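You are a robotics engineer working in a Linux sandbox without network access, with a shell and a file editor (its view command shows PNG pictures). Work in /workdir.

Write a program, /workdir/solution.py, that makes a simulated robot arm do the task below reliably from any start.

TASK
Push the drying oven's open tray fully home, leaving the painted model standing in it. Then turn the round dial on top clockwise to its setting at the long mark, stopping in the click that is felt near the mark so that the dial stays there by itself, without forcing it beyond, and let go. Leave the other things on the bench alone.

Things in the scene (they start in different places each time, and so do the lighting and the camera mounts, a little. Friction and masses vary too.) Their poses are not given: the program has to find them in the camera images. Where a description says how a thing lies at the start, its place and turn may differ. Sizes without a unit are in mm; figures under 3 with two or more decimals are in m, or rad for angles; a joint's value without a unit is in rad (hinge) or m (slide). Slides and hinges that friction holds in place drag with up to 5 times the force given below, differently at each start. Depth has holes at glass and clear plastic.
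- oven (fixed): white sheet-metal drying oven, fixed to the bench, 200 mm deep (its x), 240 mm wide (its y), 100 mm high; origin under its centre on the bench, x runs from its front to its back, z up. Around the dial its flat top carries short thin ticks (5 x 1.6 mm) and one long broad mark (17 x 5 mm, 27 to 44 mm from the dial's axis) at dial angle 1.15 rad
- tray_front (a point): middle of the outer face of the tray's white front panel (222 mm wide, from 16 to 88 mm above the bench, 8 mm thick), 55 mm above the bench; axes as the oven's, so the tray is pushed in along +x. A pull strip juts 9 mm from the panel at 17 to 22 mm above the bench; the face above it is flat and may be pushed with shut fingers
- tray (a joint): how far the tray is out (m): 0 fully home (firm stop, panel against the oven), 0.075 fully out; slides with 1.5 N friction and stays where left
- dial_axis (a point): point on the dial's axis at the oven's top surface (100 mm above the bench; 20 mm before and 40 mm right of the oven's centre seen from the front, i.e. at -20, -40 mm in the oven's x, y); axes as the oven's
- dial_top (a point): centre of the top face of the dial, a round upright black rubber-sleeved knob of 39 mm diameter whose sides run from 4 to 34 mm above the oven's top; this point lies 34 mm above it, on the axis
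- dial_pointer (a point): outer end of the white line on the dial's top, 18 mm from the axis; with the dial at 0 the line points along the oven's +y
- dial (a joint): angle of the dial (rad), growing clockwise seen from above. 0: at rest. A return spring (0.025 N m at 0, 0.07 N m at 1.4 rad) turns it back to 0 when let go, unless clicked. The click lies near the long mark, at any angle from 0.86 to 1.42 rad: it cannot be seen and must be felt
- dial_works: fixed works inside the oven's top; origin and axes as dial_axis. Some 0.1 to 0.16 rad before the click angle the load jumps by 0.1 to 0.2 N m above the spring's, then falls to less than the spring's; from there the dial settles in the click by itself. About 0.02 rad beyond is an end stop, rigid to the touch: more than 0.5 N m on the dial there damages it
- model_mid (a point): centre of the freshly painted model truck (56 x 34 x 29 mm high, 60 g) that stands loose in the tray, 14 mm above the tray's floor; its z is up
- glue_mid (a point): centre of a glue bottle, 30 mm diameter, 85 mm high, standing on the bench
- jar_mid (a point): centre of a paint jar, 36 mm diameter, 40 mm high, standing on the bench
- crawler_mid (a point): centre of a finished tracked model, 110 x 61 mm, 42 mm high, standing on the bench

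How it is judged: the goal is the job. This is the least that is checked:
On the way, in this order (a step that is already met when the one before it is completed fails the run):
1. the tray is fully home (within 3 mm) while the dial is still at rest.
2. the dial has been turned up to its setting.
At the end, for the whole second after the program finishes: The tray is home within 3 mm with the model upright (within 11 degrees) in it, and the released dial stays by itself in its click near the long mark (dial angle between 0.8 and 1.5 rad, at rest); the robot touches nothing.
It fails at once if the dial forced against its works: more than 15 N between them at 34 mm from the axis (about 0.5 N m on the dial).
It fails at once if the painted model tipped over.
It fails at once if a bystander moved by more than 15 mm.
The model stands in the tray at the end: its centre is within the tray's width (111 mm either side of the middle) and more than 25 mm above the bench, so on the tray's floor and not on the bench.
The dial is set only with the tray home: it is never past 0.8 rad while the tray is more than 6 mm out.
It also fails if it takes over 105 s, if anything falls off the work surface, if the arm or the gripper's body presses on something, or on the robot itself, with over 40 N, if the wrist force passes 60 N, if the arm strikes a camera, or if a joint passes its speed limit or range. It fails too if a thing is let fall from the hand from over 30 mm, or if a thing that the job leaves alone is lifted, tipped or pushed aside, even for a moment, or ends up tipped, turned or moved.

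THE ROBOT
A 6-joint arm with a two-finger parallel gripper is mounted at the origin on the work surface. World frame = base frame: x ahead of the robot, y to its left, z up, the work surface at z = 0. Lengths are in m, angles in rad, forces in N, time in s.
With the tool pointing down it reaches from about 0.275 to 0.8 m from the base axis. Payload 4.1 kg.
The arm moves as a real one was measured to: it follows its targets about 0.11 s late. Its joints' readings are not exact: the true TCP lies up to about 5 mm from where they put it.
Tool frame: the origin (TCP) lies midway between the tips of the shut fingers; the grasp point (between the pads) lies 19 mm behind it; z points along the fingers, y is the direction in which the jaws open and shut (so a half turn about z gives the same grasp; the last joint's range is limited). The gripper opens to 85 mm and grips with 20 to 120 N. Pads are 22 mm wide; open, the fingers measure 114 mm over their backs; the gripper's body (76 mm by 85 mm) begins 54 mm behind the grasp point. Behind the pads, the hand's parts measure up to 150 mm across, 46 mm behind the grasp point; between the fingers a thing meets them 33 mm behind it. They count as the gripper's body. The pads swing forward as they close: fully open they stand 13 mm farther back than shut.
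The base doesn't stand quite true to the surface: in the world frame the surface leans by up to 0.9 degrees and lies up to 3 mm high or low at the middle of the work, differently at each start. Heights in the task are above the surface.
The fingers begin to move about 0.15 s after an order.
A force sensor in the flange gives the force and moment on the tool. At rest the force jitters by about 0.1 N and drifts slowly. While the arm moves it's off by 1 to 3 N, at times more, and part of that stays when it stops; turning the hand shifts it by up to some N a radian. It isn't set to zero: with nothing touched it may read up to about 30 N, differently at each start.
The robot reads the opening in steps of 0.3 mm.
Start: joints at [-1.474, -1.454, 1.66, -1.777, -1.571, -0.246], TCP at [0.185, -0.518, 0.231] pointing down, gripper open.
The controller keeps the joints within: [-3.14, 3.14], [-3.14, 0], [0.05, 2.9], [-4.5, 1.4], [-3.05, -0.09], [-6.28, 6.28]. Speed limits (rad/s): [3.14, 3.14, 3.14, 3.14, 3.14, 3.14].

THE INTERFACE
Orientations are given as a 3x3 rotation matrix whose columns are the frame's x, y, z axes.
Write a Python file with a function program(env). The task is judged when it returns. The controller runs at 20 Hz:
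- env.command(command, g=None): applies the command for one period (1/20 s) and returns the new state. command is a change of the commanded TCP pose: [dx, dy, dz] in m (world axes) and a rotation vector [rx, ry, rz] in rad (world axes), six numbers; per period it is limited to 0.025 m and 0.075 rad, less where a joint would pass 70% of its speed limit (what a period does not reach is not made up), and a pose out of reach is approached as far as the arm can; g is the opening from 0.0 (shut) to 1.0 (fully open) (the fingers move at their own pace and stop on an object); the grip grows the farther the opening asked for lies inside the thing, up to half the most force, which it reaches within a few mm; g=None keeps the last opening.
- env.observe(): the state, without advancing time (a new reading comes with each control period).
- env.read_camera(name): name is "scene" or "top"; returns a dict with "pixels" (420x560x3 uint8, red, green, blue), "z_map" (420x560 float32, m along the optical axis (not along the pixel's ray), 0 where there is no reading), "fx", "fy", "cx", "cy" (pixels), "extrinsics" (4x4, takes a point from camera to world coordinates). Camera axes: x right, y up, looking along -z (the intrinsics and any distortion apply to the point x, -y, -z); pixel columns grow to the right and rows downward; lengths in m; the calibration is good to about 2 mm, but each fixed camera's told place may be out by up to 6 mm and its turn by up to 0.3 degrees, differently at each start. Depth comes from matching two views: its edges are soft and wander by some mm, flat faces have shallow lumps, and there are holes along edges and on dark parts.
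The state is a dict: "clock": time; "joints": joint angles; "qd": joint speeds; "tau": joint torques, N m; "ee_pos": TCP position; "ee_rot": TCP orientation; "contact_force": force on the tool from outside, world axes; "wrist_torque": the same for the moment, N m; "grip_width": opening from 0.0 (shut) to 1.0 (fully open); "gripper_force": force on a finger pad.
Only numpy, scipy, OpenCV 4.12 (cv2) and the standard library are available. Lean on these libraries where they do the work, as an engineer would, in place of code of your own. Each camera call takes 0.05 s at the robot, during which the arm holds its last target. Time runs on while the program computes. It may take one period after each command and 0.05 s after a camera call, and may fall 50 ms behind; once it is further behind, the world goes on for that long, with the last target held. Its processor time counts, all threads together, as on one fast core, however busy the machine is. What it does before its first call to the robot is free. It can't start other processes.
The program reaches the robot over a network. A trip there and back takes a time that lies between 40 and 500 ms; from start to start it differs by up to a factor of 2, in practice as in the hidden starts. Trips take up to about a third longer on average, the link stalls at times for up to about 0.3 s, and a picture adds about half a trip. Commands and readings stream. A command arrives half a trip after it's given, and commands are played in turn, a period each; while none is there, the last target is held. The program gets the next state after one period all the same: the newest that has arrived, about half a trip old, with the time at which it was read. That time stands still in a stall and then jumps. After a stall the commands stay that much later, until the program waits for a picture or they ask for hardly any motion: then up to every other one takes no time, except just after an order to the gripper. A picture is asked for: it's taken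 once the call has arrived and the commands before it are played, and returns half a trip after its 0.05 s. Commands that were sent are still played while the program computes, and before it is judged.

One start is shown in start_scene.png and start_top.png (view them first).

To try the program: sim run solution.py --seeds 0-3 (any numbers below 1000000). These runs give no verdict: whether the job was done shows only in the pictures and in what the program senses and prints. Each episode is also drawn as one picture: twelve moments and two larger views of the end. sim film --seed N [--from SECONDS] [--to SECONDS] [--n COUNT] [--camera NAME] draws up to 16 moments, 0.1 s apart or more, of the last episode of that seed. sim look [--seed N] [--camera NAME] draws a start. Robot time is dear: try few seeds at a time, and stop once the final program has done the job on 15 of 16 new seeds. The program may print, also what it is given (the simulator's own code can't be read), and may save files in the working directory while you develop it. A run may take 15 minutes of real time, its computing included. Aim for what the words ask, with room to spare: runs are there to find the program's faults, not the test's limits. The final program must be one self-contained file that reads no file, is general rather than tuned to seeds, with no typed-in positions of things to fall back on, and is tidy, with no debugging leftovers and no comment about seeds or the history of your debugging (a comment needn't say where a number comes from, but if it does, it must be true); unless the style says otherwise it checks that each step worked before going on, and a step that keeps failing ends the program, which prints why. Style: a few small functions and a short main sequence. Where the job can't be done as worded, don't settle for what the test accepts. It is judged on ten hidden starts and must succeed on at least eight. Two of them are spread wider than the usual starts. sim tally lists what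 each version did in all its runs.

View /workdir/start_scene.png

View /workdir/start_top.png

```bash
cd /workdir; ls -la; sim --help; sim run --help; sim look --help; sim film --help; nproc; python3 -c "import matplotlib; print('mpl')"
```

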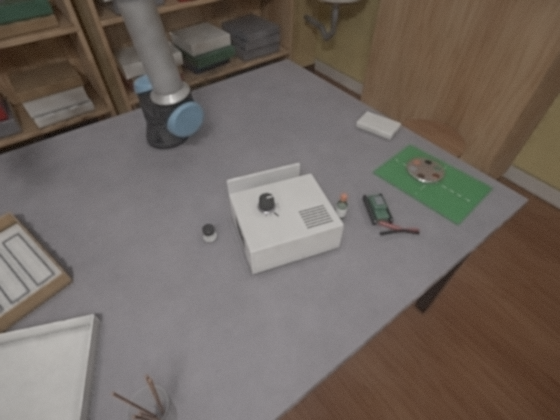

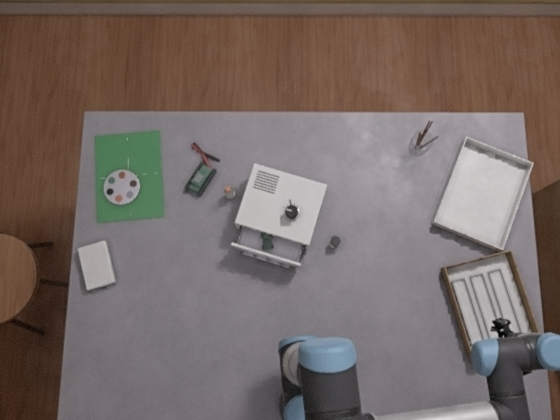

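```text
total 568
drwxr-xr-x  3 agent agent   4096 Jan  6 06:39 .
drwxr-xr-x 23 root  root    4096 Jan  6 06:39 ..
drwxr-xr-x  2 agent agent   4096 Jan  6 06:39 pics
-rw-r--r--  1 agent agent 281720 Jan  1  1970 start_scene.png
-rw-r--r--  1 agent agent 284448 Jan  1  1970 start_top.png
usage: sim [-h] {run,look,film,tally} ...

positional arguments:
  {run,look,film,tally}

options:
  -h, --help            show this help message and exit
usage: sim run [-h] [--seeds SEEDS] [--film] program

positional arguments:
  program

options:
  -h, --help     show this help message and exit
  --seeds SEEDS
  --film
usage: sim look [-h] [--seed SEED] [--camera CAMERA]

options:
  -h, --help       show this help message and exit
  --seed SEED
  --camera CAMERA
usage: sim film [-h] [--seed SEED] [--from START] [--to STOP] [--n N]
                [--camera CAMERA]

options:
  -h, --help       show this help message and exit
  --seed SEED
  --from START
  --to STOP
  --n N
  --camera CAMERA
4
Traceback (most recent call last):
  File "<string>", line 1, in <module>
    import matplotlib; print('mpl')
    ^^^^^^^^^^^^^^^^^
ModuleNotFoundError: No module named 'matplotlib'
```

```bash
cd /workdir; mkdir -p dev; cat > dev/cap.py <<'E'
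import numpy as np, pickle, glob, time
def program(env):
    s=env.observe()
    d={'s':s}
    for c in ('top','scene'):
        d[c]=[env.read_camera(c) for _ in range(3)]
    print(s, env.observe()['clock'])
    print(d['top'][0]['extrinsics'], d['scene'][0]['extrinsics'], d['top'][0]['fx'], d['scene'][0]['fx'], d['top'][0].keys())
    pickle.dump(d,open('/workdir/dev/cap_%d.pkl'%time.time_ns(),'wb'))
E
sim run dev/cap.py --seeds 0-5; ls dev pics; sim tally
```

```text
seed 0: ran (2.83 s)
  peaks (forces smoothed over 0.04 s; joint_speed as a share of its limit): {'wrist_N': 0.02, 'joint_speed': 0.0}
  printed:
    {'clock': 0.0, 'joints': array([-1.474104, -1.4535  ,  1.660008, -1.777296, -1.5708  , -0.24612 ]), 'qd': array([ 0.00102186, -0.00085729, -0.00267573, -0.00108794, -0.00234018,
           -0.00013192]), 'tau': array([-1.38649714e-01, -2.75453654e+01, -2.27388654e+01, -2.53970027e+00,
            1.55770482e-03,  3.56521458e-03]), 'ee_pos': array([ 0.18486897, -0.5179775 ,  0.23130186]), 'ee_rot': array([[ 3.36137104e-01, -9.41813064e-01, -4.45993050e-06],
           [-9.41813064e-01, -3.36137104e-01,  7.93328235e-06],
           [-8.97081708e-06,  1.53375025e-06, -1.00000000e+00]]), 'contact_force': array([  6.96841349,  13.35847737, -22.37322808]), 'wrist_torque': array([ 0.44199261, -0.02073723,  0.12584605]), 'gripper_force': 0.0, 'grip_width': 1.001463700234192} 1.4583
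    [[-0.01997429  0.97782784 -0.20845559  0.24185751]
     [-0.99974489 -0.02173309 -0.00615011  0.04139068]
     [-0.01054413  0.20827957  0.9780125   1.70621564]
     [ 0.          0.          0.          1.        ]] [[ 0.59119607 -0.5940563   0.54551289  1.04798313]
     [ 0.80647629  0.42777431 -0.40817292 -0.29121381]
     [ 0.0091213   0.68125344  0.73199081  0.73960045]
     [ 0.          0.          0.          1.        ]] 542.0195322726998 334.3190917874533 dict_keys(['pixels', 'z_map', 'fx', 'fy', 'cx', 'cy', 'extrinsics'])
seed 1: ran (3.03 s)
  peaks (forces smoothed over 0.04 s; joint_speed as a share of its limit): {'wrist_N': 0.02, 'joint_speed': 0.0}
  printed:
    {'clock': 0.0, 'joints': array([-1.474104, -1.4535  ,  1.659996, -1.777308, -1.5708  , -0.246096]), 'qd': array([-2.39231891e-05,  7.82588489e-04, -1.94460478e-03,  1.81289022e-04,
            2.81347449e-03,  1.96003076e-03]), 'tau': array([ 3.57678113e-01, -2.78630386e+01, -2.26879208e+01, -2.52540079e+00,
            3.27793965e-02,  8.40358452e-03]), 'ee_pos': array([ 0.1848697 , -0.51798499,  0.23130886]), 'ee_rot': array([[ 3.36114500e-01, -9.41821131e-01, -2.14292903e-06],
           [-9.41821131e-01, -3.36114500e-01, -1.59546122e-05],
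           [ 1.43061213e-05,  7.38083234e-06, -1.00000000e+00]]), 'contact_force': array([  1.97968041, -12.75984774,  -5.76990913]), 'wrist_torque': array([ 0.03621554, -0.00141919,  0.02361322]), 'gripper_force': 0.0, 'grip_width': 1.001463700234192} 1.65
    [[-3.45562285e-02  9.79030766e-01 -2.00760122e-01  2.44482493e-01]
     [-9.99377522e-01 -3.52784395e-02 -1.97232681e-05  6.73099796e-02]
     [-7.10181349e-03  2.00634471e-01  9.79640431e-01  1.72941271e+00]
     [ 0.00000000e+00  0.00000000e+00  0.00000000e+00  1.00000000e+00]] [[ 0.61774026 -0.54844151  0.56356799  1.05967899]
     [ 0.78637764  0.43326572 -0.44033058 -0.30812218]
     [-0.00267912  0.71518719  0.69892782  0.69738682]
     [ 0.          0.          0.          1.        ]] 542.0195322726998 334.3190917874533 dict_keys(['pixels', 'z_map', 'fx', 'fy', 'cx', 'cy', 'extrinsics'])
seed 2: ran (3.06 s)
  peaks (forces smoothed over 0.04 s; joint_speed as a share of its limit): {'wrist_N': 0.02, 'joint_speed': 0.0}
  printed:
    {'clock': 0.0, 'joints': array([-1.474092, -1.4535  ,  1.660008, -1.777296, -1.5708  , -0.246096]), 'qd': array([-0.00095531, -0.00105832,  0.00088836,  0.00200691,  0.0007692 ,
           -0.00192444]), 'tau': array([-2.51006200e-01, -2.74956076e+01, -2.27488731e+01, -2.54268343e+00,
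           -2.44361215e-03, -6.46141498e-03]), 'ee_pos': array([ 0.18487519, -0.51797528,  0.23130186]), 'ee_rot': array([[ 3.36125802e-01, -9.41817097e-01, -4.46002570e-06],
           [-9.41817097e-01, -3.36125802e-01,  7.93322883e-06],
           [-8.97078027e-06,  1.53396555e-06, -1.00000000e+00]]), 'contact_force': array([ -0.52132151,  -4.84188851, -19.20670528]), 'wrist_torque': array([ 0.10993522, -0.28932991,  0.07073234]), 'gripper_force': 0.0, 'grip_width': 1.001463700234192} 1.6833
    [[-0.07151053  0.97424375 -0.21385826  0.22971605]
     [-0.99740849 -0.07154541  0.00758699  0.06434363]
     [-0.007909    0.2138466   0.97683524  1.73076571]
     [ 0.          0.          0.          1.        ]] [[ 0.58030379 -0.59297686  0.55823469  1.06458236]
     [ 0.81436765  0.42862929 -0.39125728 -0.28501068]
     [-0.00726923  0.68165635  0.73163637  0.7219334 ]
     [ 0.          0.          0.          1.        ]] 542.0195322726998 334.3190917874533 dict_keys(['pixels', 'z_map', 'fx', 'fy', 'cx', 'cy', 'extrinsics'])
seed 3: ran (2.59 s)
  peaks (forces smoothed over 0.04 s; joint_speed as a share of its limit): {'wrist_N': 0.02, 'joint_speed': 0.0}
  printed:
    {'clock': 0.0, 'joints': array([-1.474092, -1.4535  ,  1.659996, -1.777296, -1.570788, -0.246096]), 'qd': array([-0.00109649,  0.0013753 ,  0.00017594,  0.00134725, -0.0002123 ,
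           -0.00117938]), 'tau': array([-4.61882342e-01, -2.77924295e+01, -2.27067895e+01, -2.52057216e+00,
           -1.70812988e-02, -1.30098726e-03]), 'ee_pos': array([ 0.18487886, -0.51797919,  0.23130766]), 'ee_rot': array([[ 3.36125802e-01, -9.41817097e-01,  8.64255171e-06],
           [-9.41817097e-01, -3.36125802e-01, -2.85206046e-06],
           [ 5.59110393e-06, -7.18105186e-06, -1.00000000e+00]]), 'contact_force': array([6.31282195e+00, 3.53959611e-03, 6.46030499e-01]), 'wrist_torque': array([-0.00944995, -0.08071568,  0.05492883]), 'gripper_force': 0.0, 'grip_width': 1.001463700234192} 1.2417
    [[ 0.0230647   0.9785316  -0.20480216  0.22264614]
     [-0.99971745  0.02139728 -0.01035277  0.05890564]
     [-0.0057483   0.20498308  0.97874864  1.723423  ]
     [ 0.          0.          0.          1.        ]] [[ 0.58837021 -0.59953413  0.54256734  1.05547293]
     [ 0.80855661  0.42998271 -0.40168529 -0.29745505]
     [ 0.00752947  0.67503607  0.7377463   0.73034406]
     [ 0.          0.          0.          1.        ]] 542.0195322726998 334.3190917874533 dict_keys(['pixels', 'z_map', 'fx', 'fy', 'cx', 'cy', 'extrinsics'])
seed 4: ran (2.8 s)
  peaks (forces smoothed over 0.04 s; joint_speed as a share of its limit): {'wrist_N': 0.02, 'joint_speed': 0.0}
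  printed:
    {'clock': 0.0, 'joints': array([-1.474092, -1.4535  ,  1.660008, -1.777296, -1.5708  , -0.246096]), 'qd': array([-0.00019628,  0.00066262, -0.00016034, -0.00114205, -0.00012796,
            0.00016271]), 'tau': array([ 2.94487094e-01, -2.79637618e+01, -2.26826591e+01, -2.51992568e+00,
            1.03059881e-02, -4.78189137e-03]), 'ee_pos': array([ 0.18487519, -0.51797528,  0.23130186]), 'ee_rot': array([[ 3.36125802e-01, -9.41817097e-01, -4.46002570e-06],
           [-9.41817097e-01, -3.36125802e-01,  7.93322883e-06],
           [-8.97078027e-06,  1.53396555e-06, -1.00000000e+00]]), 'contact_force': array([-15.74399267,  -1.34310634,  -4.74719794]), 'wrist_torque': array([-0.07123221,  0.43328436,  0.12225482]), 'gripper_force': 0.0, 'grip_width': 1.001463700234192} 1.4417
    [[ 0.06691623  0.97606767 -0.20691573  0.24080845]
     [-0.99775153  0.06624153 -0.01019526  0.0581382 ]
     [ 0.00375515  0.20713272  0.97830565  1.73238995]
     [ 0.          0.          0.          1.        ]] [[ 0.57984072 -0.56818011  0.58391446  1.06939872]
     [ 0.81452456  0.42035817 -0.39981088 -0.26739342]
     [-0.01828862  0.7074393   0.70653745  0.7266499 ]
     [ 0.          0.          0.          1.        ]] 542.0195322726998 334.3190917874533 dict_keys(['pixels', 'z_map', 'fx', 'fy', 'cx', 'cy', 'extrinsics'])
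seed 5: ran (2.86 s)
  peaks (forces smoothed over 0.04 s; joint_speed as a share of its limit): {'wrist_N': 0.02, 'joint_speed': 0.0}
  printed:
    {'clock': 0.0, 'joints': array([-1.474092, -1.4535  ,  1.660008, -1.777308, -1.5708  , -0.246108]), 'qd': array([ 7.43670269e-04,  2.73467497e-03, -1.80679445e-03, -1.50271802e-03,
            3.33786578e-04,  3.96083145e-06]), 'tau': array([-2.22679258e-01, -2.74100094e+01, -2.27757373e+01, -2.53963935e+00,
           -8.46723585e-03,  4.05710925e-03]), 'ee_pos': array([ 0.18487551, -0.51797854,  0.23130306]), 'ee_rot': array([[ 3.36137104e-01, -9.41813064e-01, -3.30138164e-06],
           [-9.41813064e-01, -3.36137104e-01, -4.01070452e-06],
           [ 2.66761705e-06,  4.45743096e-06, -1.00000000e+00]]), 'contact_force': array([  3.04237336, -15.70697079,  -3.07643024]), 'wrist_torque': array([-1.07216667, -0.11616374, -0.47281506]), 'gripper_force': 0.0, 'grip_width': 1.001463700234192} 1.4833
    [[-7.91832404e-02  9.75531724e-01 -2.05104534e-01  2.35264583e-01]
     [-9.96733506e-01 -8.07578734e-02  6.95846863e-04  5.50314783e-02]
     [-1.58849853e-02  2.04489661e-01  9.78739825e-01  1.71430355e+00]
     [ 0.00000000e+00  0.00000000e+00  0.00000000e+00  1.00000000e+00]] [[ 0.59914942 -0.58661727  0.54488545  1.05442506]
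     [ 0.80032749  0.41989105 -0.42798061 -0.30728652]
     [ 0.02226829  0.69251115  0.72106341  0.72163903]
     [ 0.          0.          0.          1.        ]] 542.0195322726998 334.3190917874533 dict_keys(['pixels', 'z_map', 'fx', 'fy', 'cx', 'cy', 'extrinsics'])
6 run
dev:
cap.py
cap_1799217597389135178.pkl
cap_1799217597833097266.pkl
cap_1799217597955779293.pkl
cap_1799217597993042681.pkl
cap_1799217606264774759.pkl
cap_1799217606488386627.pkl

pics:
version 1, dev/cap.py: 6 runs, on seeds 0-5; peak wrist force 0 N, highest fall 0 mm, largest shift of a thing to be left alone 0 mm
The program as it stands hasn't run.
```

```bash
cd /workdir; cat > dev/v.py <<'E'
import numpy as np, pickle, glob, cv2
def cloud(c):
    z=c['z_map'];v,u=np.indices(z.shape)
    p=np.stack([(u-c['cx'])/c['fx']*z,-(v-c['cy'])/c['fy']*z,-z],-1)
    return p@c['extrinsics'][:3,:3].T+c['extrinsics'][:3,3]
fs=sorted(glob.glob('dev/cap_*.pkl'))
for cam in ('top','scene'):
  rows=[]
  for f in fs:
    d=pickle.load(open(f,'rb'));c=d[cam][0];P=cloud(c)
    h=cv2.applyColorMap(np.clip((P[...,2]+.02)/.18*255,0,255).astype(np.uint8),cv2.COLORMAP_TURBO);h[c['z_map']==0]=0
    sl=(slice(120,320),slice(180,400)) if cam=='top' else (slice(120,320),slice(180,400))
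    rows.append(cv2.resize(np.vstack([c['pixels'][sl][...,::-1],h[sl]]),None,fx=2.5,fy=2.5,interpolation=cv2.INTER_NEAREST))
    print(cam,np.median(np.abs(d[cam][0]['z_map']-d[cam][1]['z_map'])[sl]))
  cv2.imwrite(f'dev/{cam}_a.png',np.hstack(rows[:3]));cv2.imwrite(f'dev/{cam}_b.png',np.hstack(rows[3:]))
E
python3 dev/v.py
```

View /workdir/dev/top_a.png

View /workdir/dev/scene_a.png

View /workdir/dev/top_b.png

```text
top 0.0049405694
top 0.0049141645
top 0.0050430894
top 0.0049396157
top 0.00492388
top 0.004914224
scene 0.0022182465
scene 0.0021141171
scene 0.0022302568
scene 0.0021333992
scene 0.0021477938
scene 0.0023020804
```

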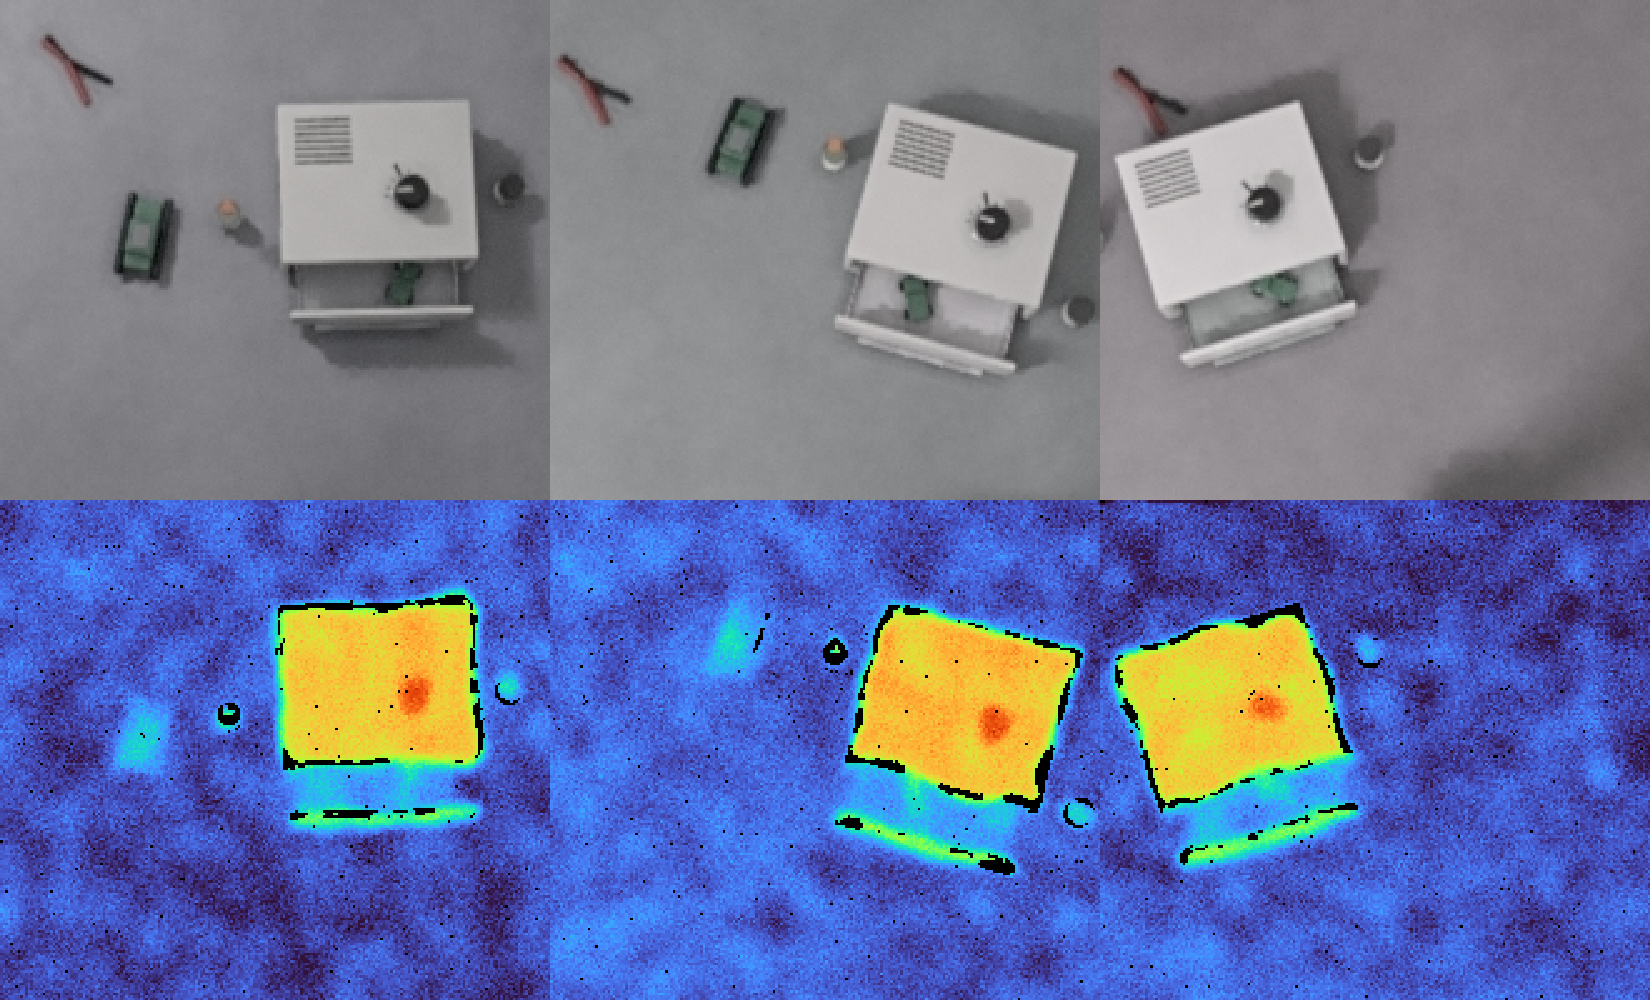

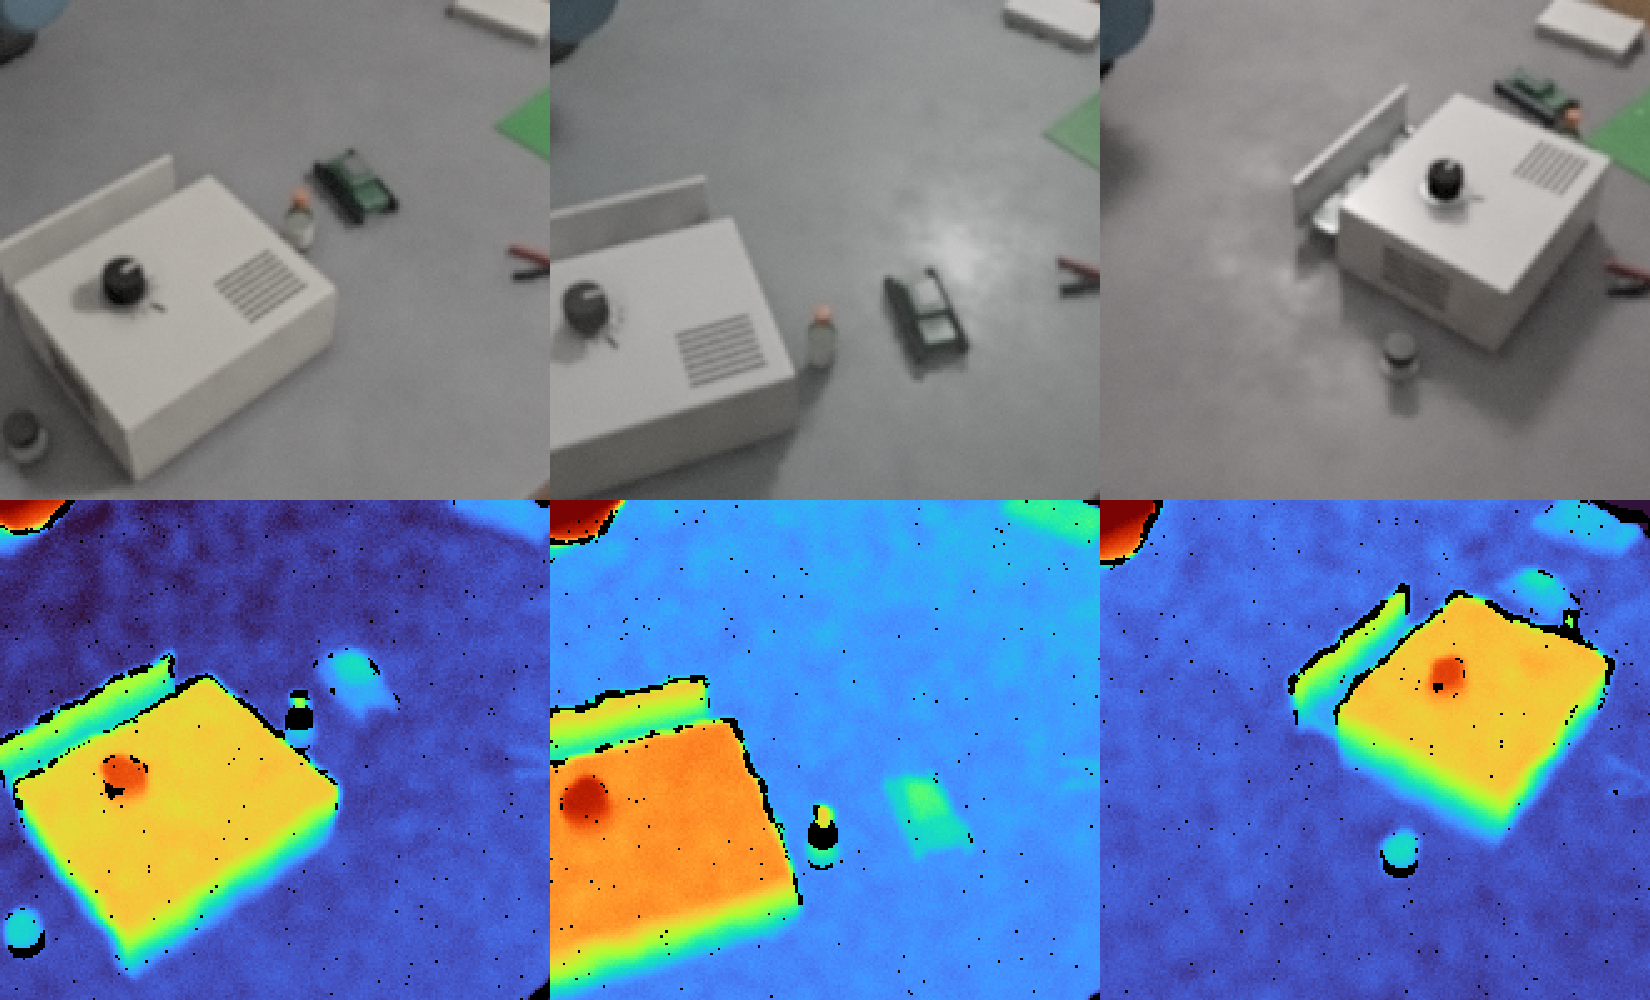

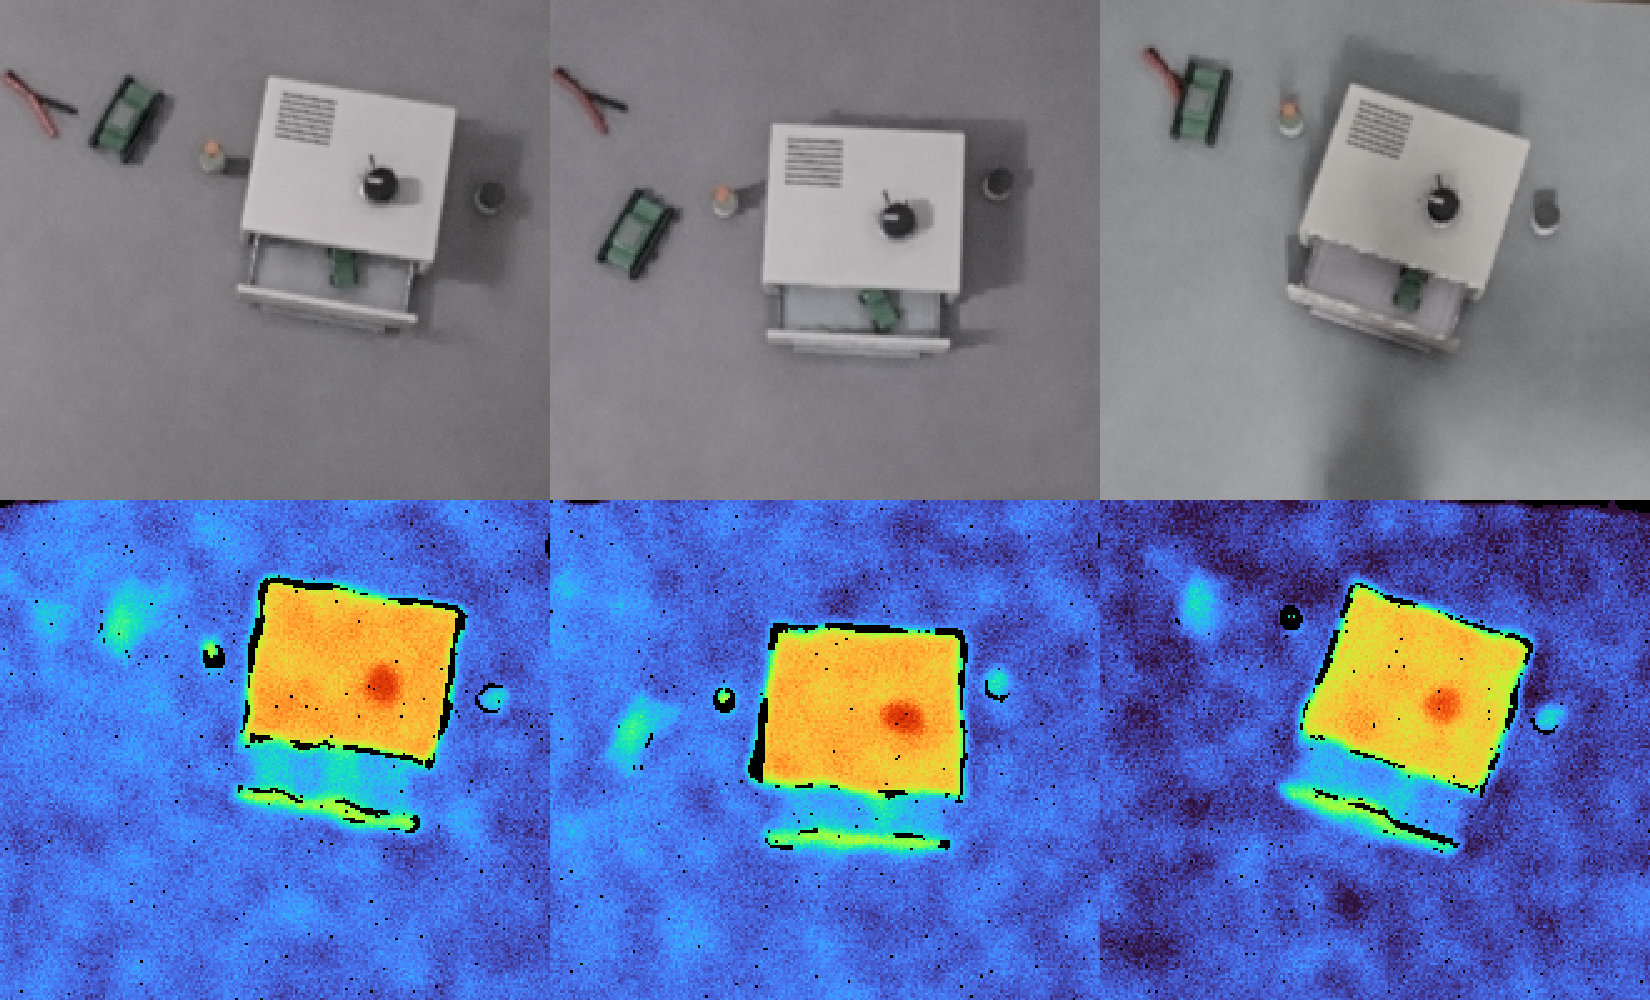

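```bash
cd /workdir; cat > dev/perc.py <<'E'
import numpy as np, cv2
from scipy import ndimage
OVEN_SIZE = np.array([0.200, 0.240])
OVEN_HEIGHT = 0.100
DIAL_IN_OVEN = np.array([-0.020, -0.040])
DIAL_RADIUS = 0.0195
DIAL_HEIGHT = 0.034
class Failure(Exception): pass

def point_cloud(shot):
    """World points of the pixels that have a depth reading."""
    v, u = np.nonzero(shot["z_map"] > 0)
    z = shot["z_map"][v, u]
    local = np.c_[(u - shot["cx"]) / shot["fx"] * z, (shot["cy"] - v) / shot["fy"] * z, -z]
    return local @ shot["extrinsics"][:3, :3].T + shot["extrinsics"][:3, 3]

def brightness_at(shot, points):
    """Grey level with which a camera sees world points (an array of rows x columns x 3)."""
    local = (points - shot["extrinsics"][:3, 3]) @ shot["extrinsics"][:3, :3]
    u = shot["cx"] - shot["fx"] * local[..., 0] / local[..., 2]
    v = shot["cy"] + shot["fy"] * local[..., 1] / local[..., 2]
    grey = shot["pixels"].astype(np.float32).mean(axis=2)
    return cv2.remap(grey, u.astype(np.float32), v.astype(np.float32), cv2.INTER_LINEAR)

def fit_bench(cloud):
    near = cloud[(np.abs(cloud[:, 0] - 0.42) < 0.3) & (np.abs(cloud[:, 1]) < 0.4)][::3]
    design = np.c_[near[:, :2], np.ones(len(near))]
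    plane = np.zeros(3)
    for band in (0.035, 0.015, 0.012):
        flat = np.abs(near[:, 2] - design @ plane) < band
        plane = np.linalg.lstsq(design[flat], near[flat, 2], rcond=None)[0]
    return plane

def find_oven(cloud, plane):
    cell=0.004
    h = cloud[:, 2] - cloud[:, :2] @ plane[:2] - plane[2]
    pts = cloud[np.abs(h - OVEN_HEIGHT-0.01) < 0.03, :2]
    grid, xs, ys = np.histogram2d(*pts.T, bins=[np.arange(0.1, 1.0, cell), np.arange(-0.6, 0.6, cell)])
    mask = cv2.morphologyEx((grid > 0).astype(np.uint8), cv2.MORPH_CLOSE, np.ones((3, 3)))
    mask = cv2.morphologyEx(mask, cv2.MORPH_OPEN, cv2.getStructuringElement(cv2.MORPH_ELLIPSE,(9, 9)))
    out=[]
    for c in cv2.findContours(mask, cv2.RETR_EXTERNAL, cv2.CHAIN_APPROX_NONE)[0]:
        xy = np.c_[xs[c[:,0,1]], ys[c[:,0,0]]]+cell/2
        out.append(cv2.minAreaRect(xy.astype(np.float32)))
    return max(out,key=lambda r:r[1][0]*r[1][1]), np.median(h[np.abs(h-.1)<.02])
E
cat > dev/t1.py <<'E'
import sys,glob,pickle;sys.path.insert(0,'dev')
from perc import *
np.set_printoptions(precision=4,suppress=True)
rows=[]
for f in sorted(glob.glob('dev/cap_*.pkl')):
    d=pickle.load(open(f,'rb'));col=[]
    for cam in('top','scene'):
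      for c in d[cam][:2]:
        P=point_cloud(c);pl=fit_bench(P);r,h=find_oven(P,pl)
        print(cam,pl,np.array(r[0]),np.array(r[1]),round(r[2],1),'zmid %.4f h %.4f'%(pl@[*r[0],1],h))
      g=np.arange(.2,-.2,-.001);X,Y=np.meshgrid(g+r[0][0],g+r[0][1],indexing='ij')
      im=brightness_at(c,np.dstack([X,Y,X*pl[0]+Y*pl[1]+pl[2]+.1])).astype(np.uint8)
      b=cv2.boxPoints(r)-r[0];cv2.polylines(im,[np.int32(200-b[:,::-1]*1000)],True,255)
      col.append(im)
    rows.append(np.vstack(col));print()
cv2.imwrite('dev/o.png',np.hstack(rows))
E
python3 dev/t1.py
```

View /workdir/dev/o.png

```text
top [ 0.0154  0.0009 -0.012 ] [ 0.6256 -0.0732] [0.1972 0.238 ] 1.6 zmid -0.0024 h 0.0978
top [ 0.0151  0.0027 -0.0117] [ 0.6258 -0.0738] [0.1998 0.239 ] 2.6 zmid -0.0024 h 0.0981
scene [ 0.0158  0.0027 -0.0159] [ 0.6159 -0.0613] [0.2189 0.2525] 3.9 zmid -0.0064 h 0.0999
scene [ 0.0174  0.0027 -0.0166] [ 0.6166 -0.0606] [0.2171 0.2509] 3.8 zmid -0.0060 h 0.0998

top [-0.0017  0.0099  0.0009] [ 0.609  -0.1377] [0.2384 0.2043] 73.6 zmid -0.0015 h 0.1001
top [-0.0027  0.0095  0.0011] [ 0.6115 -0.1365] [0.2344 0.2072] 72.6 zmid -0.0018 h 0.1005
scene [-0.0046  0.0116  0.0158] [ 0.6    -0.1388] [0.2441 0.2142] 73.3 zmid 0.0114 h 0.0992
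scene [-0.0038  0.0116  0.0154] [ 0.6004 -0.1392] [0.2403 0.2154] 73.9 zmid 0.0115 h 0.0991

top [-0.0143  0.0055  0.0045] [0.6182 0.2231] [0.1996 0.2378] 17.0 zmid -0.0032 h 0.0958
top [-0.0132  0.0049  0.0043] [0.616  0.2213] [0.2029 0.232 ] 13.4 zmid -0.0027 h 0.0968
scene [-0.0126  0.0018  0.0053] [0.6201 0.2155] [0.2144 0.2542] 14.0 zmid -0.0022 h 0.0991
scene [-0.012   0.0013  0.0049] [0.6191 0.2167] [0.2173 0.258 ] 14.4 zmid -0.0022 h 0.0992

top [0.008  0.0112 0.    ] [ 0.6519 -0.0715] [0.2408 0.1978] 77.5 zmid 0.0044 h 0.0984
top [0.0055 0.0108 0.0013] [ 0.6521 -0.0736] [0.2393 0.1977] 78.4 zmid 0.0041 h 0.0977
scene [ 0.0016  0.0156 -0.0033] [ 0.6399 -0.0593] [0.2438 0.2164] 75.5 zmid -0.0032 h 0.0995
scene [ 0.0007  0.0156 -0.0029] [ 0.6411 -0.0598] [0.2425 0.2163] 76.0 zmid -0.0034 h 0.0996

top [0.0005 0.0128 0.003 ] [ 0.5907 -0.0163] [0.2382 0.1992] 82.6 zmid 0.0030 h 0.0976
top [-0.0011  0.013   0.0033] [ 0.5947 -0.0152] [0.2342 0.2019] 81.9 zmid 0.0024 h 0.0987
scene [-0.0019  0.0101  0.0043] [ 0.5932 -0.0199] [0.2468 0.219 ] 84.0 zmid 0.0030 h 0.0993
scene [-0.002   0.0108  0.0045] [ 0.5945 -0.0195] [0.2468 0.2164] 83.3 zmid 0.0031 h 0.0990

top [-0.0098 -0.0013  0.0003] [0.645  0.0039] [0.233 0.202] 73.6 zmid -0.0060 h 0.1004
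top [-0.0051 -0.001  -0.0019] [0.6456 0.0033] [0.2409 0.1993] 75.3 zmid -0.0052 h 0.0996
scene [-0.0125 -0.0029  0.0135] [0.6394 0.0068] [0.2461 0.2131] 75.1 zmid 0.0055 h 0.0995
scene [-0.0134 -0.0029  0.0138] [0.6398 0.0052] [0.2456 0.2151] 74.7 zmid 0.0052 h 0.0999
```

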